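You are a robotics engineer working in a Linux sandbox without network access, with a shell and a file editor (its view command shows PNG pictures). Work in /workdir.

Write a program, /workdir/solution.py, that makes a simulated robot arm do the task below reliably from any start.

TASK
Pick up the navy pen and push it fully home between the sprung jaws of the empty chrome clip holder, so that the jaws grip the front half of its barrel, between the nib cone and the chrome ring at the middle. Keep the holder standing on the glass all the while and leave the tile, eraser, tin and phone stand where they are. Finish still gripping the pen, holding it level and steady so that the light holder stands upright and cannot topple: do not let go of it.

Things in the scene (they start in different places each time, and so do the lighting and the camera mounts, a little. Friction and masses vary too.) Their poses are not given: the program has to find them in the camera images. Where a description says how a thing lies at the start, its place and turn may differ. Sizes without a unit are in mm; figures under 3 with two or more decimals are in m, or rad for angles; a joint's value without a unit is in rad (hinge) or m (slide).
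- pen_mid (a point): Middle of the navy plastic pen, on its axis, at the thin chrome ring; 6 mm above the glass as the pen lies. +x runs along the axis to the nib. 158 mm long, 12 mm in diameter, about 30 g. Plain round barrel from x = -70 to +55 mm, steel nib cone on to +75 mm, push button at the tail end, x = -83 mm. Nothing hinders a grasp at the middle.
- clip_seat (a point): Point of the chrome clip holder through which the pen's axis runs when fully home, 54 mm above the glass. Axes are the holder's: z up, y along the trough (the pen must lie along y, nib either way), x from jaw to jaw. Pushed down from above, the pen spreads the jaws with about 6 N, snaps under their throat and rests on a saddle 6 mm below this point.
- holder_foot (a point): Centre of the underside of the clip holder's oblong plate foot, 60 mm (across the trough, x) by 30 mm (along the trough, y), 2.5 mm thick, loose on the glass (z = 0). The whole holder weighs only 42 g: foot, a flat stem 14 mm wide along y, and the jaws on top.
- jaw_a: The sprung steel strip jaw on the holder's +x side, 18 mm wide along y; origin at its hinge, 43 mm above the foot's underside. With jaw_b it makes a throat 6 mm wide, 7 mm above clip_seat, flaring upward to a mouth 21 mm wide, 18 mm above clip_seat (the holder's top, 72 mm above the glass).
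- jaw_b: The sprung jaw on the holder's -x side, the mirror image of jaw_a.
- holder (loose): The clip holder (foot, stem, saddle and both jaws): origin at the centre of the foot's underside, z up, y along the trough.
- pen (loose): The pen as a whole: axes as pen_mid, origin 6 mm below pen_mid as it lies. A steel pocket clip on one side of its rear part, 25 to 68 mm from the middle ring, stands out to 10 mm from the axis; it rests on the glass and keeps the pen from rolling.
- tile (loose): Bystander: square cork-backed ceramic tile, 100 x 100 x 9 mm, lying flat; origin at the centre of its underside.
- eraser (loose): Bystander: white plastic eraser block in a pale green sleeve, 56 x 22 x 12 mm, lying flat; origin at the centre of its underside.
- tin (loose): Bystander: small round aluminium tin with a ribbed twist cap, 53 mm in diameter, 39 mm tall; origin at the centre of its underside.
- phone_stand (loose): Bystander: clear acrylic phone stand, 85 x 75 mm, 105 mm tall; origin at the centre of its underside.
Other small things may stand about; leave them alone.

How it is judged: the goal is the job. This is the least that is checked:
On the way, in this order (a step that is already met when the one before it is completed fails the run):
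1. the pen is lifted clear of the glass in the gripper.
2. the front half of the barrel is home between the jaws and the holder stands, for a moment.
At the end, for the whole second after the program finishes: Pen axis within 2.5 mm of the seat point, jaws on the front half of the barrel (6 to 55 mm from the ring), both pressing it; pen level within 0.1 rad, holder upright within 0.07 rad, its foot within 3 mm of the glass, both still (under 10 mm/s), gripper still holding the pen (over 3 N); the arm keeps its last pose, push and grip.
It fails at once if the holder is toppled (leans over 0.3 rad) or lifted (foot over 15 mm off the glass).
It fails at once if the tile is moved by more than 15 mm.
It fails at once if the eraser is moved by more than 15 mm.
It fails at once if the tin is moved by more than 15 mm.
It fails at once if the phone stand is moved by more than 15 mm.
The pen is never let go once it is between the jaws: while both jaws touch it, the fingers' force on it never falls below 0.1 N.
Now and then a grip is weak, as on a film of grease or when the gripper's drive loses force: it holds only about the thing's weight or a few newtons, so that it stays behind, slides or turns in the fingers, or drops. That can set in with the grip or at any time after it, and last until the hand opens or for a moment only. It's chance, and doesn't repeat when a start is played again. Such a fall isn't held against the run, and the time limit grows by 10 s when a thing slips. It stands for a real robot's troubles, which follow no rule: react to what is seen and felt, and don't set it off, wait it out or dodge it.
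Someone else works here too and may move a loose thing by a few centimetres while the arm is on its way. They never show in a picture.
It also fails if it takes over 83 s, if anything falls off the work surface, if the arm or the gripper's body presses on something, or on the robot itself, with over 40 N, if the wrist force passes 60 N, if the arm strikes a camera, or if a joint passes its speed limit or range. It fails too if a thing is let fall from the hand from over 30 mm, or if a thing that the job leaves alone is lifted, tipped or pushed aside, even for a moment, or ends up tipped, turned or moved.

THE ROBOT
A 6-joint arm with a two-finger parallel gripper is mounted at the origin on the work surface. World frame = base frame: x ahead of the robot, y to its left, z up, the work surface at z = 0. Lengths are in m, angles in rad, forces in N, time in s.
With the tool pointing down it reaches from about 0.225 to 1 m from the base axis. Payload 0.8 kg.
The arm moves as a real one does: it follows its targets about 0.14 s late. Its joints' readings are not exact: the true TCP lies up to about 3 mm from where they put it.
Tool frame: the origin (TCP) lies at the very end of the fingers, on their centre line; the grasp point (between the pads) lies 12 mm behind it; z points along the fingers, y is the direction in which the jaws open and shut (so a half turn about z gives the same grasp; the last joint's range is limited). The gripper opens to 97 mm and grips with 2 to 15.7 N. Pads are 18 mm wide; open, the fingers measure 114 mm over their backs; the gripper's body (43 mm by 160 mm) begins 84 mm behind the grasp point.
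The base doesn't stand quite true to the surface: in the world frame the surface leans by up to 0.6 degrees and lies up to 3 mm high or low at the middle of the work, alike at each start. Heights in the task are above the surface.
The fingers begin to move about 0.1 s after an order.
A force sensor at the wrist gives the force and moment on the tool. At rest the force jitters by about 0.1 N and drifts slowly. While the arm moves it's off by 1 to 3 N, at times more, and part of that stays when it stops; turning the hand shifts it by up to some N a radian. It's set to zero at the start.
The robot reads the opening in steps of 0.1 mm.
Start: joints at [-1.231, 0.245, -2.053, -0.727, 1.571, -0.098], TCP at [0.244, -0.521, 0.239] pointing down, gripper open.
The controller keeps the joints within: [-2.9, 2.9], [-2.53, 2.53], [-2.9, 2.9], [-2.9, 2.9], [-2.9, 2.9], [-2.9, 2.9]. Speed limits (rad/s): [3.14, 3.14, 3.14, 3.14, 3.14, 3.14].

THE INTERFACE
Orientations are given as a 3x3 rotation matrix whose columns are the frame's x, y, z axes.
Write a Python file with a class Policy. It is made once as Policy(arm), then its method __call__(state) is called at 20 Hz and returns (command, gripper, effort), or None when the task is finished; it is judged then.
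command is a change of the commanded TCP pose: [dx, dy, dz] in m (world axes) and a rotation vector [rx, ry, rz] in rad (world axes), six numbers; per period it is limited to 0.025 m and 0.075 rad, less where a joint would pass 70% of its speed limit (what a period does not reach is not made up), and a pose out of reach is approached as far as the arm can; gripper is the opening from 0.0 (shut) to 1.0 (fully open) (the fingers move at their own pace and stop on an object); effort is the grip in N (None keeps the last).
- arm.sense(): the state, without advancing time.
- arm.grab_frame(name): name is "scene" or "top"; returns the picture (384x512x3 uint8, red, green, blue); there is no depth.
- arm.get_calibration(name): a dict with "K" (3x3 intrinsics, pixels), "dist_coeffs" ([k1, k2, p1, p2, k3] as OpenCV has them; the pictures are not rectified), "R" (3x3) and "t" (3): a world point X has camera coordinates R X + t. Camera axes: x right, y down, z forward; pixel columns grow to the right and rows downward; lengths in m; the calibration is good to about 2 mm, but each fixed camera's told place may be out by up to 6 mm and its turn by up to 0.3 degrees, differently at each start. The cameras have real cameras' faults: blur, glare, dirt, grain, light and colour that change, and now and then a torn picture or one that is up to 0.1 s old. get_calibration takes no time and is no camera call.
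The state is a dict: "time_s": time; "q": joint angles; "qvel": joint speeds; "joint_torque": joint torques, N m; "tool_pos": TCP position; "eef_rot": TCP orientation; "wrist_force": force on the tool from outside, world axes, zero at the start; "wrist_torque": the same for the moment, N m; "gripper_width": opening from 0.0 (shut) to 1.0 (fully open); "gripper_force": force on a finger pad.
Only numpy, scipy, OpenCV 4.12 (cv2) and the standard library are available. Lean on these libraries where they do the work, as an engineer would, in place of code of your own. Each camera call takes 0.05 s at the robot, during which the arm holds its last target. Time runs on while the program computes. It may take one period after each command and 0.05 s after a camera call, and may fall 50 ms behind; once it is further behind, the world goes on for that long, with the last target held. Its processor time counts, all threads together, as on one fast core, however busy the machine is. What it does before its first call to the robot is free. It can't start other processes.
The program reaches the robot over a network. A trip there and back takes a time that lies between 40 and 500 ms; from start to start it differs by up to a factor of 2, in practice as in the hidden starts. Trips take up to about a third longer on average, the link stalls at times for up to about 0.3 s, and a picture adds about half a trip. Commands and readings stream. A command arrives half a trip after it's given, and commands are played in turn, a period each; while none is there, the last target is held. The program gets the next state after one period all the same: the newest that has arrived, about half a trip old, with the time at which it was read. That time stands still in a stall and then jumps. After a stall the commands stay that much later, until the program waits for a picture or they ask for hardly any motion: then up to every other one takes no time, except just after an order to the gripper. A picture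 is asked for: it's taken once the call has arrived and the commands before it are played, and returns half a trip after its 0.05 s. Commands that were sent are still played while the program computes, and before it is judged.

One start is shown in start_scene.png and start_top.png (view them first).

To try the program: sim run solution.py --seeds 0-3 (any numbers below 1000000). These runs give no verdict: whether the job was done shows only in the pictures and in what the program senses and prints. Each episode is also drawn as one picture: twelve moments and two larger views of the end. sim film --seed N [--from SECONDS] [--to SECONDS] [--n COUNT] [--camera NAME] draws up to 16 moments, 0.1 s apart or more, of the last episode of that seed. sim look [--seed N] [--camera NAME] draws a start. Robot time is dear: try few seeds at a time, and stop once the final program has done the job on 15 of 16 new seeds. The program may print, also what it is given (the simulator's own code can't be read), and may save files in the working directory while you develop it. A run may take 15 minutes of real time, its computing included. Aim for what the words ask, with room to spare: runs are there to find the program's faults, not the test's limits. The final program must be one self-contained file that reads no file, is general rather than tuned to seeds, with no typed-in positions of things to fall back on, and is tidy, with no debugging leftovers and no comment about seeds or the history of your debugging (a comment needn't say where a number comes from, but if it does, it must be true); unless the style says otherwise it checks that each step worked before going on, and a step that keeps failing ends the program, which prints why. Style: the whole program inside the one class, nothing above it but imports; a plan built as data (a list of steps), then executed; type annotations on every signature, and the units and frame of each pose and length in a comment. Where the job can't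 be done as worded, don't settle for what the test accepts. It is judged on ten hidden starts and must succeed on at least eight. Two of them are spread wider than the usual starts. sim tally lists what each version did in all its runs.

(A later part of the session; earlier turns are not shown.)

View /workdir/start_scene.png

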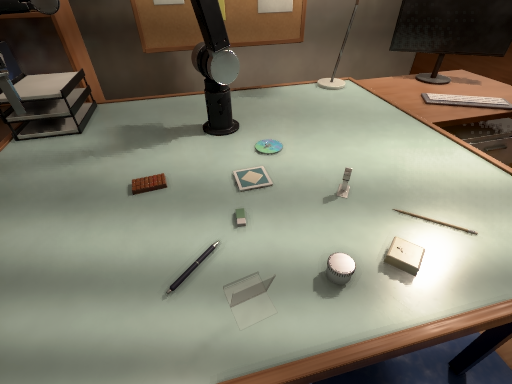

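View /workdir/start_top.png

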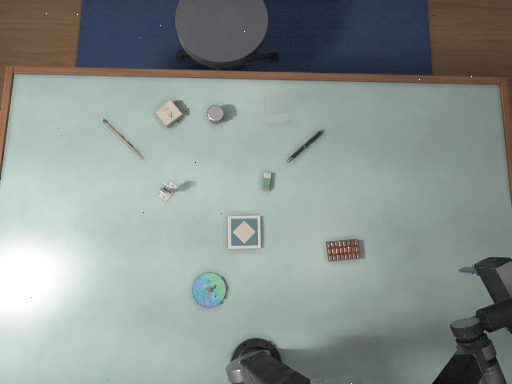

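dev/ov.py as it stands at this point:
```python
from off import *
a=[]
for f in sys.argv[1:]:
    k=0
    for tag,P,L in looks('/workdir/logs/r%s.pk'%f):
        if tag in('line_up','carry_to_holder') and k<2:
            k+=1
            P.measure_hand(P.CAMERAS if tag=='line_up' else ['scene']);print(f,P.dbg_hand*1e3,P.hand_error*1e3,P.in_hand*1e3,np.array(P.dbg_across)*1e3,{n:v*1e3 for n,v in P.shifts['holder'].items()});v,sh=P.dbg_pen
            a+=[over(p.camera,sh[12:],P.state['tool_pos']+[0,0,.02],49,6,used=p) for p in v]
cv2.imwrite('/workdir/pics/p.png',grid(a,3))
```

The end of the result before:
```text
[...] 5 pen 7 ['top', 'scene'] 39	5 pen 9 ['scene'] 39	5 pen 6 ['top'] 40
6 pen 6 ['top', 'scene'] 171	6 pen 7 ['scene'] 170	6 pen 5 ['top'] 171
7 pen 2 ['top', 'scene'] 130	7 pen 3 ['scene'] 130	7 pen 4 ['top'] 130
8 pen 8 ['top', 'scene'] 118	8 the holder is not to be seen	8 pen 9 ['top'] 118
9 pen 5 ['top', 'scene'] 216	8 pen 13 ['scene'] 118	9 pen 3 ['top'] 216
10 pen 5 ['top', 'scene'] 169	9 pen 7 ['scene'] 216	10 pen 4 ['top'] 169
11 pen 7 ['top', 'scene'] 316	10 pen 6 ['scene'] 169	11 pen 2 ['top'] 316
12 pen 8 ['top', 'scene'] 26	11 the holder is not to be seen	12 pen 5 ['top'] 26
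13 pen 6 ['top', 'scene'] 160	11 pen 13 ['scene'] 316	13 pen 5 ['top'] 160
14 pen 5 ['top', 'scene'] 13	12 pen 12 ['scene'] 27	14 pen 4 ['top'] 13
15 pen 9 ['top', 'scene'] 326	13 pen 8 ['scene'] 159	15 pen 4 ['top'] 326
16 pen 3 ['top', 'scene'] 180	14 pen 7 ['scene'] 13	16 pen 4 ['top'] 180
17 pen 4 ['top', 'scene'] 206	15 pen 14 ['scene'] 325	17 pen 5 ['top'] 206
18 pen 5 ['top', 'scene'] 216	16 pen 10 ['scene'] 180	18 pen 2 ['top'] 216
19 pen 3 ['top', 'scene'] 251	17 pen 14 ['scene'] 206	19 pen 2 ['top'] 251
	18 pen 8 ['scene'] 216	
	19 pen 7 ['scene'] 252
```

```bash
cd /workdir && awk 'length>110{print FILENAME": "FNR}' solution.py; sim run solution.py --seeds 102; sim run solution.py --seeds 104-107
```

```text
seed 102: ran (40.26 s, 1.62 s of it while the program computed)
  peaks (forces smoothed over 0.04 s; joint_speed as a share of its limit): {'wrist_N': 5.36, 'joint_speed': 0.58}; upsets: ['pen was moved 26 mm at 6.3 s']
  printed:
    38.7 s, done: the pen is home, gripped with 15.7 N and pressed down with 5.9 N
seed 102 drawn, picture: /workdir/pics/film_63_102.png
1 run
seed 104: ran (36.43 s, 1.86 s of it while the program computed)
  peaks (forces smoothed over 0.04 s; joint_speed as a share of its limit): {'wrist_N': 5.11, 'joint_speed': 0.52}
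  printed:
    35.0 s, done: the pen is home, gripped with 15.7 N and pressed down with 5.2 N
seed 105: ran (36.33 s, 1.66 s of it while the program computed)
  peaks (forces smoothed over 0.04 s; joint_speed as a share of its limit): {'wrist_N': 2.88, 'joint_speed': 0.33}; upsets: ['pen was moved 29 mm at 5.7 s']
  printed:
    34.9 s, done: the pen is home, gripped with 15.7 N and pressed down with 3.3 N
seed 106: ran (34.98 s, 1.68 s of it while the program computed)
  peaks (forces smoothed over 0.04 s; joint_speed as a share of its limit): {'wrist_N': 4.94, 'joint_speed': 0.33}
  printed:
    33.5 s, done: the pen is home, gripped with 15.7 N and pressed down with 5.2 N
seed 107: ran (38.5 s, 1.65 s of it while the program computed)
  peaks (forces smoothed over 0.04 s; joint_speed as a share of its limit): {'wrist_N': 4.08, 'joint_speed': 0.29}
  printed:
    36.9 s, done: the pen is home, gripped with 15.7 N and pressed down with 2.2 N
seed 104 drawn, picture: /workdir/pics/film_67_104.png
seed 105 drawn, picture: /workdir/pics/film_67_105.png
seed 106 drawn, picture: /workdir/pics/film_67_106.png
seed 107 drawn, picture: /workdir/pics/film_67_107.png
4 run
```

```bash
cd /workdir && cat > dev/sheet.py <<'E'
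import sys,glob,cv2,numpy as np
out=[]
for s in sys.argv[1:]:
    f=sorted(glob.glob('/workdir/pics/film_*_%s.png'%s),key=lambda f:int(f.split('_')[1]))[-1]
    im=cv2.imread(f);a=im[0:225,0:300];e=im[675:,600:]
    e=cv2.resize(e[40:400,60:540],None,fx=1.6,fy=1.6,interpolation=cv2.INTER_CUBIC)
    cv2.putText(e,s,(5,25),0,.9,(0,255,255),2);out.append(e)
while len(out)%2: out.append(out[0]*0)
cv2.imwrite('/workdir/pics/p.png',np.vstack([np.hstack(out[i:i+2]) for i in range(0,len(out),2)]))
E
python3 dev/sheet.py 102 104 105 106 107
```

View /workdir/pics/p.png

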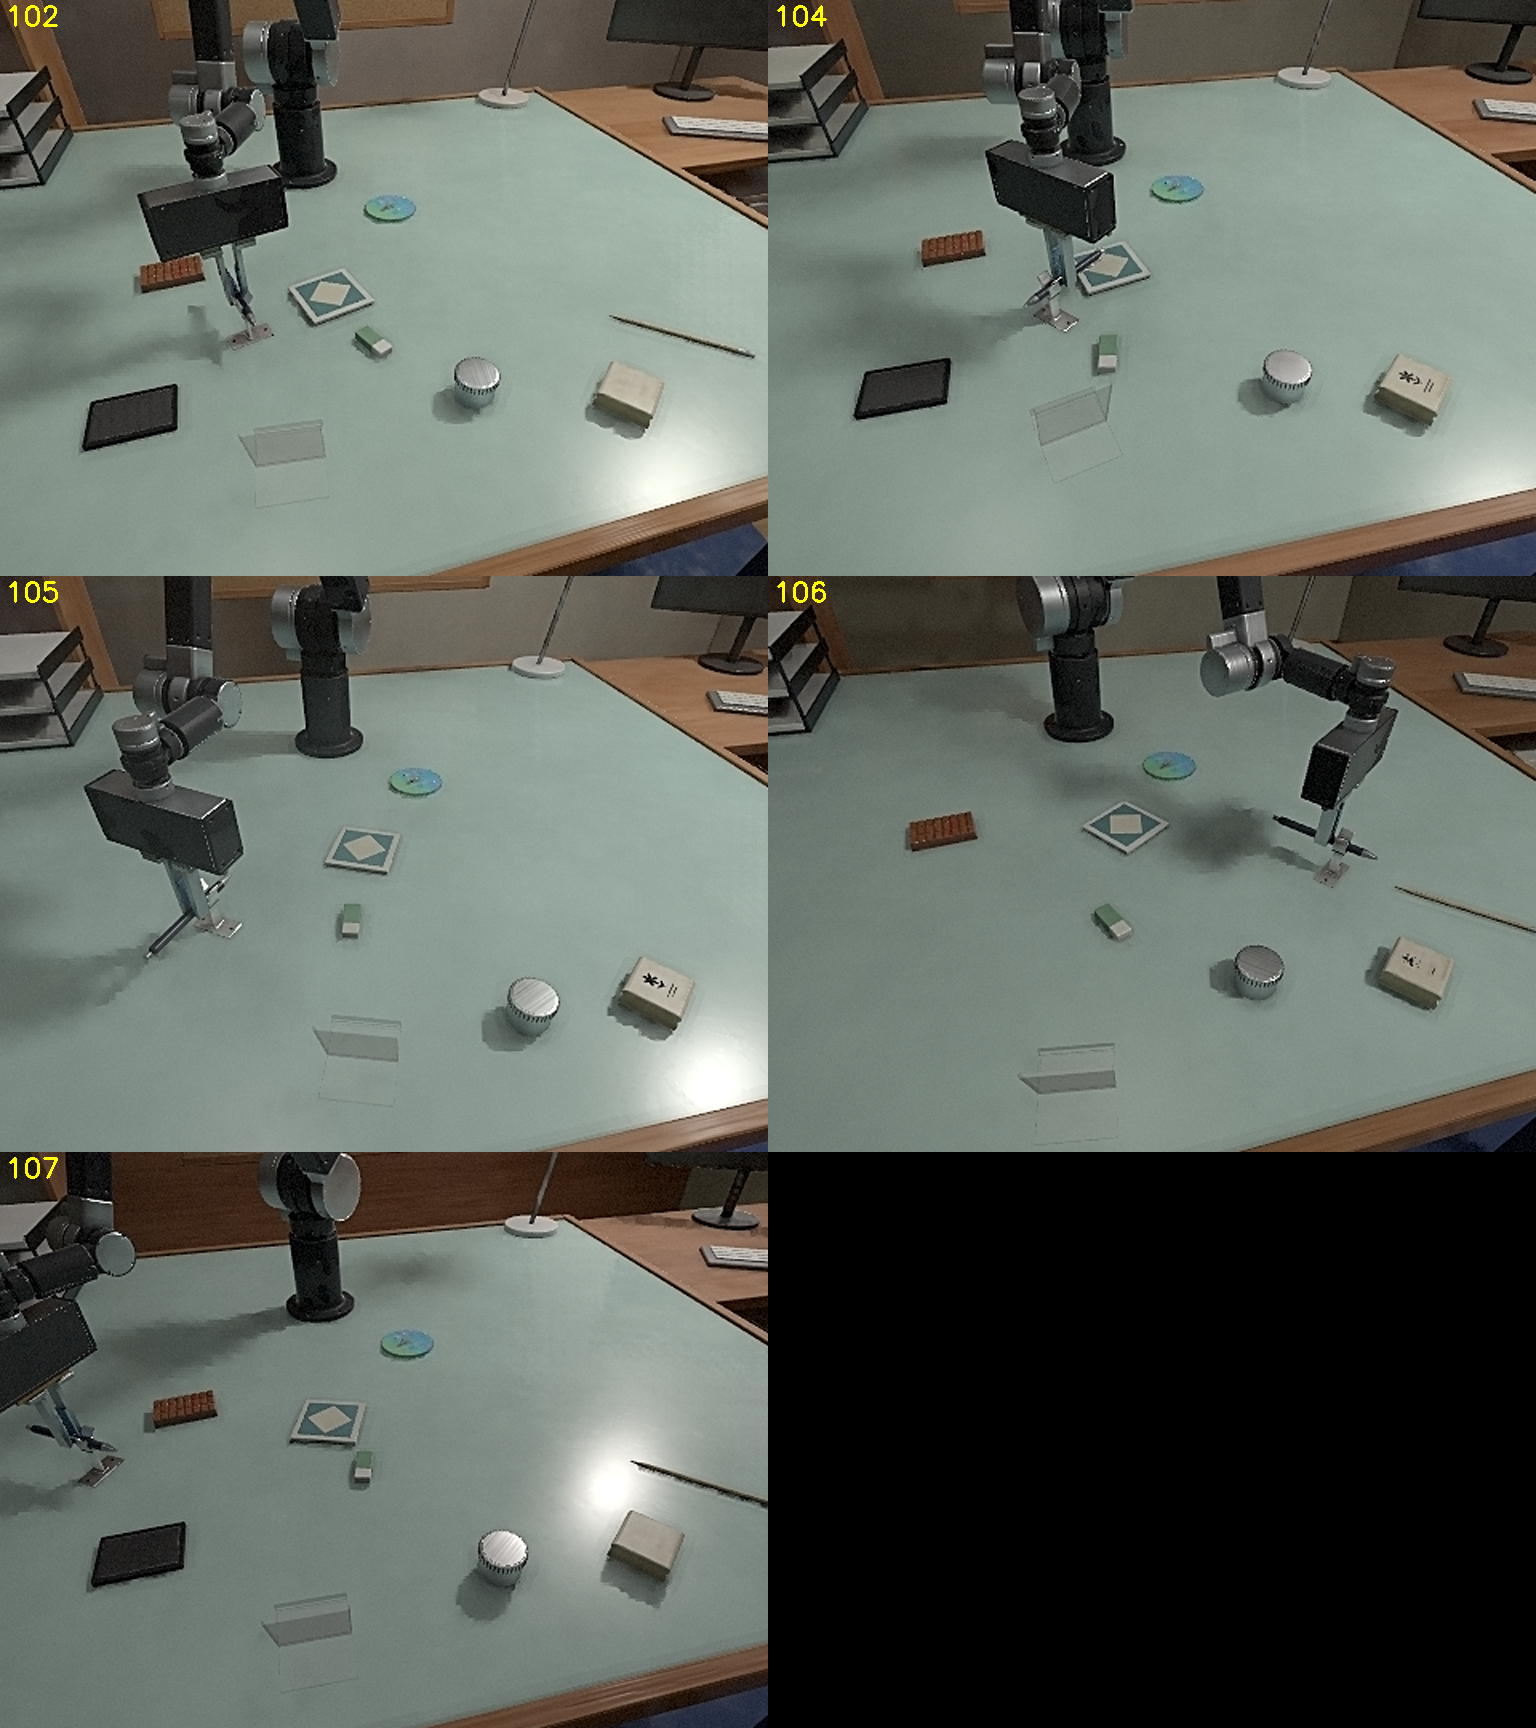

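```bash
cd /workdir && sim run solution.py --seeds 108-111 && python3 dev/sheet.py 108 109 110 111
```

View /workdir/pics/p.png

```text
seed 108: ran (39.72 s, 1.76 s of it while the program computed)
  peaks (forces smoothed over 0.04 s; joint_speed as a share of its limit): {'wrist_N': 4.53, 'joint_speed': 0.34}; upsets: ['pen was moved 27 mm at 5.1 s']
  printed:
    38.3 s, done: the pen is home, gripped with 15.7 N and pressed down with 2.5 N
seed 109: ran (50.27 s, 1.78 s of it while the program computed)
  peaks (forces smoothed over 0.04 s; joint_speed as a share of its limit): {'wrist_N': 5.26, 'joint_speed': 0.31}
  printed:
    15.1 s, grip_pen: the grip is only 1.2 N; next: pick again
    48.7 s, done: the pen is home, gripped with 15.7 N and pressed down with 5.1 N
seed 110: ran (45.64 s, 1.62 s of it while the program computed)
  peaks (forces smoothed over 0.04 s; joint_speed as a share of its limit): {'wrist_N': 4.37, 'joint_speed': 0.45}
  printed:
    14.0 s, grip_pen: the grip is only 0.9 N; next: pick again
    44.1 s, done: the pen is home, gripped with 15.7 N and pressed down with 2.3 N
seed 111: ran (36.66 s, 2.17 s of it while the program computed)
  peaks (forces smoothed over 0.04 s; joint_speed as a share of its limit): {'wrist_N': 3.63, 'joint_speed': 0.34}
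  printed:
    35.1 s, done: the pen is home, gripped with 15.7 N and pressed down with 3.8 N
seed 108 drawn, picture: /workdir/pics/film_71_108.png
seed 109 drawn, picture: /workdir/pics/film_71_109.png
seed 110 drawn, picture: /workdir/pics/film_71_110.png
seed 111 drawn, picture: /workdir/pics/film_71_111.png
4 run
```

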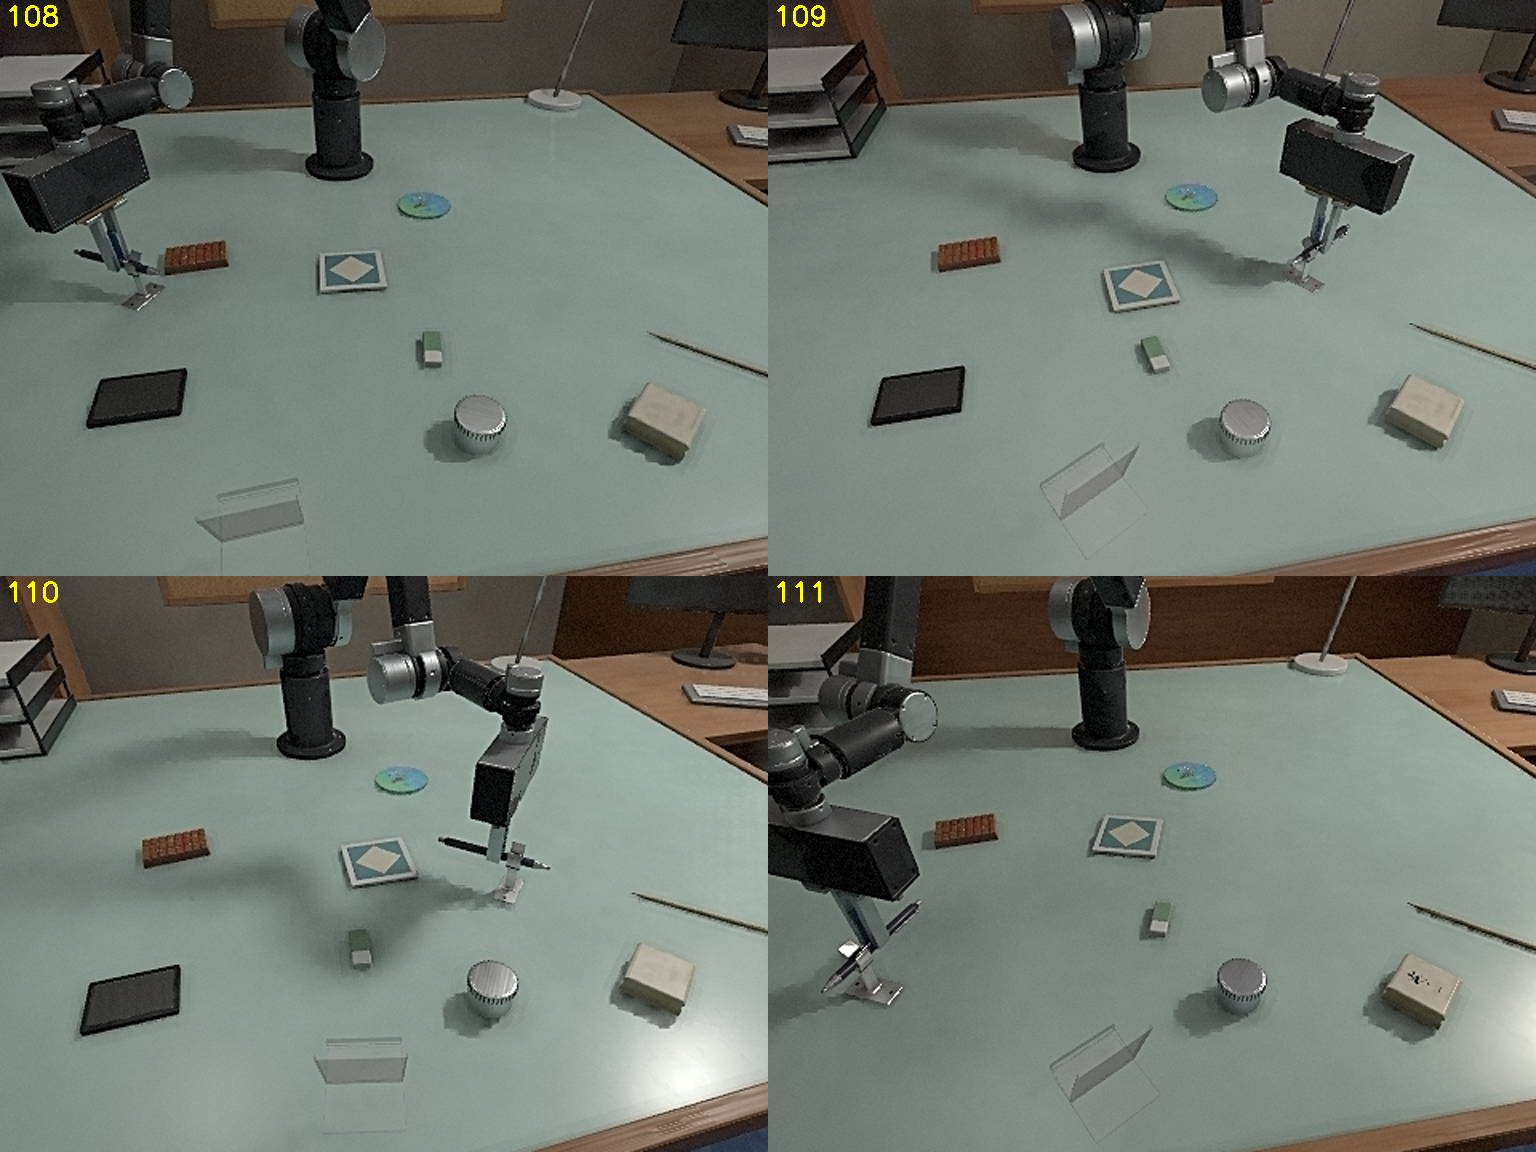

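```bash
cd /workdir && sim run solution.py --seeds 112-115 && python3 dev/sheet.py 112 113 114 115
```

View /workdir/pics/p.png

```text
seed 112: ran (37.6 s, 1.68 s of it while the program computed)
  peaks (forces smoothed over 0.04 s; joint_speed as a share of its limit): {'wrist_N': 4.94, 'joint_speed': 0.27}
  printed:
    36.1 s, done: the pen is home, gripped with 15.7 N and pressed down with 2.5 N
seed 113: ran (35.14 s, 1.52 s of it while the program computed)
  peaks (forces smoothed over 0.04 s; joint_speed as a share of its limit): {'wrist_N': 4.65, 'joint_speed': 0.52}
  printed:
    33.7 s, done: the pen is home, gripped with 15.7 N and pressed down with 2.5 N
seed 114: ran (38.63 s, 1.77 s of it while the program computed)
  peaks (forces smoothed over 0.04 s; joint_speed as a share of its limit): {'wrist_N': 4.98, 'joint_speed': 0.52}
  printed:
    37.1 s, done: the pen is home, gripped with 15.7 N and pressed down with 3.7 N
seed 115: ran (35.61 s, 2.6 s of it while the program computed)
  peaks (forces smoothed over 0.04 s; joint_speed as a share of its limit): {'wrist_N': 3.9, 'joint_speed': 0.57}
  printed:
    34.1 s, done: the pen is home, gripped with 15.6 N and pressed down with 2.0 N
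seed 112 drawn, picture: /workdir/pics/film_75_112.png
seed 113 drawn, picture: /workdir/pics/film_75_113.png
seed 114 drawn, picture: /workdir/pics/film_75_114.png
seed 115 drawn, picture: /workdir/pics/film_75_115.png
4 run
```

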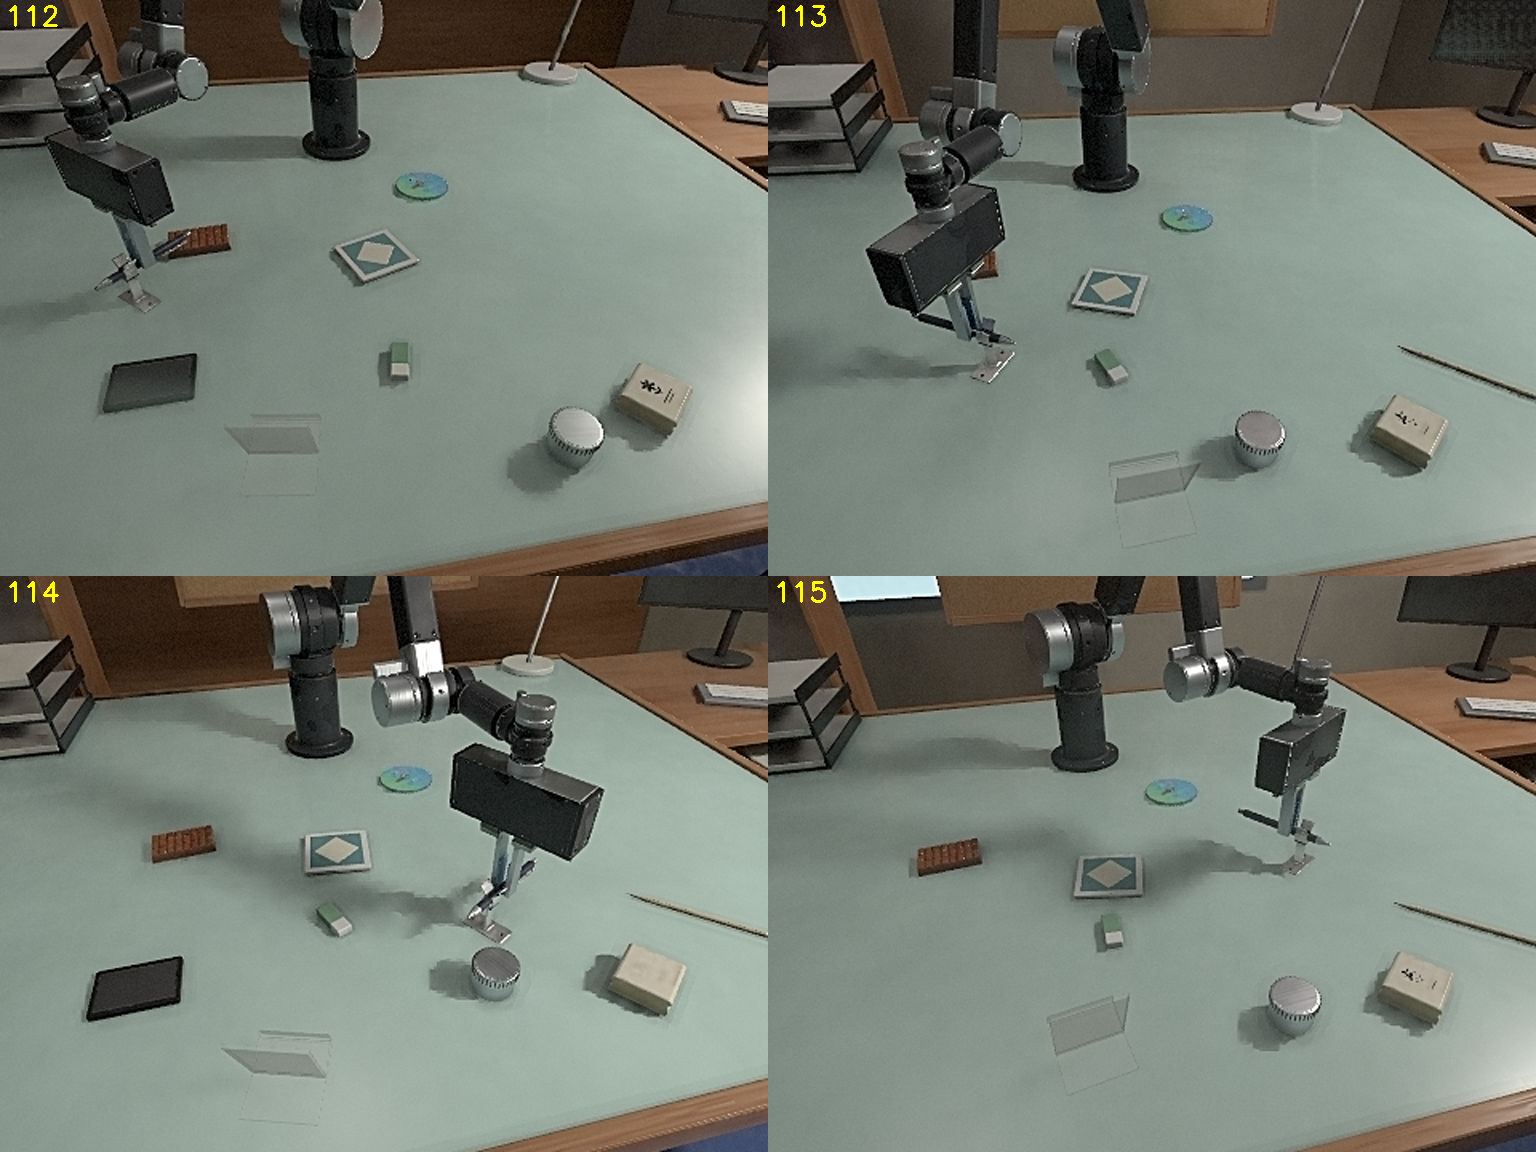

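```bash
cd /workdir && sim run solution.py --seeds 116-119 && python3 dev/sheet.py 116 117 118 119; sim tally | tail -4
```

View /workdir/pics/p.png

```text
seed 116: ran (38.58 s, 1.6 s of it while the program computed)
  peaks (forces smoothed over 0.04 s; joint_speed as a share of its limit): {'wrist_N': 4.04, 'joint_speed': 0.32}
  printed:
    37.0 s, done: the pen is home, gripped with 15.6 N and pressed down with 4.5 N
seed 117: ran (38.32 s, 1.96 s of it while the program computed)
  peaks (forces smoothed over 0.04 s; joint_speed as a share of its limit): {'wrist_N': 4.0, 'joint_speed': 0.27}; upsets: ['pen was moved 29 mm at 6.0 s']
  printed:
    36.8 s, done: the pen is home, gripped with 15.7 N and pressed down with 4.5 N
seed 118: ran (67.1 s, 2.04 s of it while the program computed)
  peaks (forces smoothed over 0.04 s; joint_speed as a share of its limit): {'wrist_N': 4.07, 'joint_speed': 0.55}; upsets: ['pen was moved 15 mm at 4.7 s']
  printed:
    15.6 s, grip_pen: the grip is only 1.0 N; next: pick again
    31.6 s, carry_to_holder: the pen sits -2 mm off, 0.12 rad aslant; next: regrip
    65.7 s, done: the pen is home, gripped with 15.7 N and pressed down with 4.0 N
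seed 119: ran (52.05 s, 1.96 s of it while the program computed)
  peaks (forces smoothed over 0.04 s; joint_speed as a share of its limit): {'wrist_N': 3.9, 'joint_speed': 0.32}; upsets: ['pen was moved 27 mm at 6.1 s']
  printed:
    19.2 s, grip_pen: the grip is only 1.0 N; next: pick again
    50.5 s, done: the pen is home, gripped with 15.7 N and pressed down with 4.2 N
seed 116 drawn, picture: /workdir/pics/film_79_116.png
seed 117 drawn, picture: /workdir/pics/film_79_117.png
seed 118 drawn, picture: /workdir/pics/film_79_118.png
seed 119 drawn, picture: /workdir/pics/film_79_119.png
4 run
version 16, dev/inj_grease.py: 1 runs, on seeds 19; peak wrist force 5 N, highest fall 1 mm, largest shift of a thing to be left alone 0 mm
version 17, solution.py: 4 runs, on seeds 100-103; peak wrist force 5 N, highest fall 0 mm, largest shift of a thing to be left alone 0 mm
version 18, dev/logged.py: 1 runs, on seeds 102; peak wrist force 2 N, highest fall 0 mm, largest shift of a thing to be left alone 0 mm
version 19, solution.py as it stands: 17 runs, on seeds 102,104-119; peak wrist force 5 N, highest fall 0 mm, largest shift of a thing to be left alone 0 mm
```

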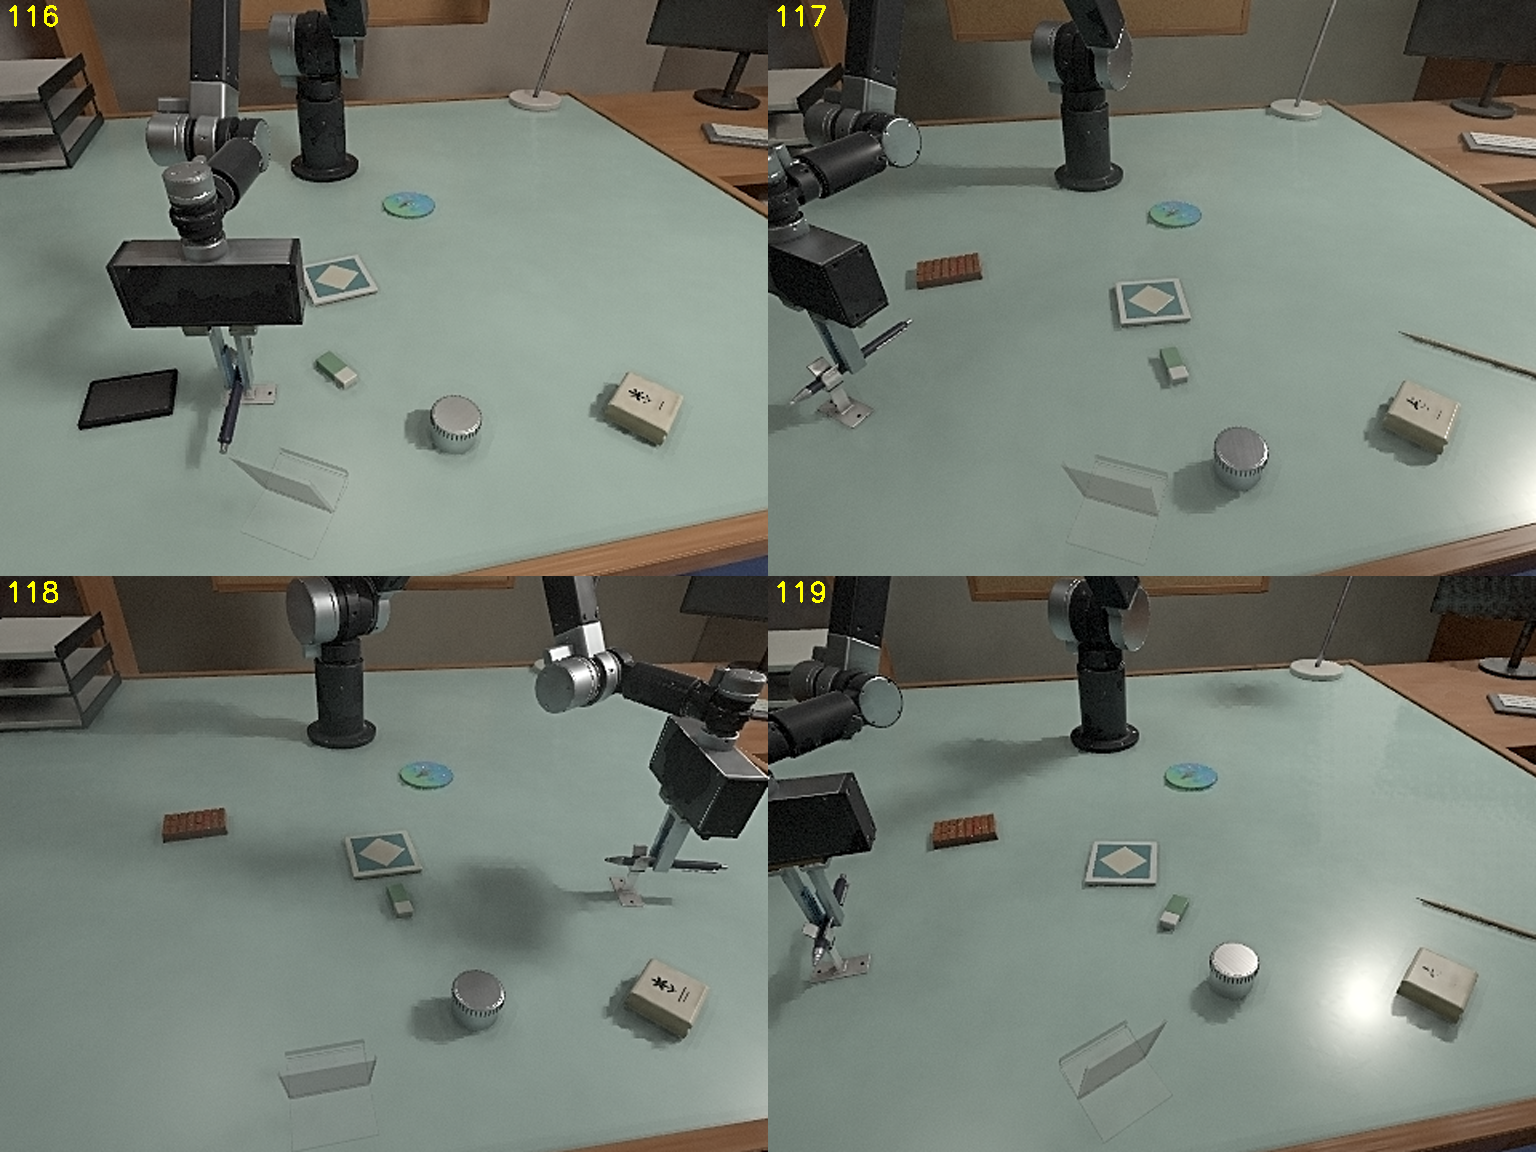

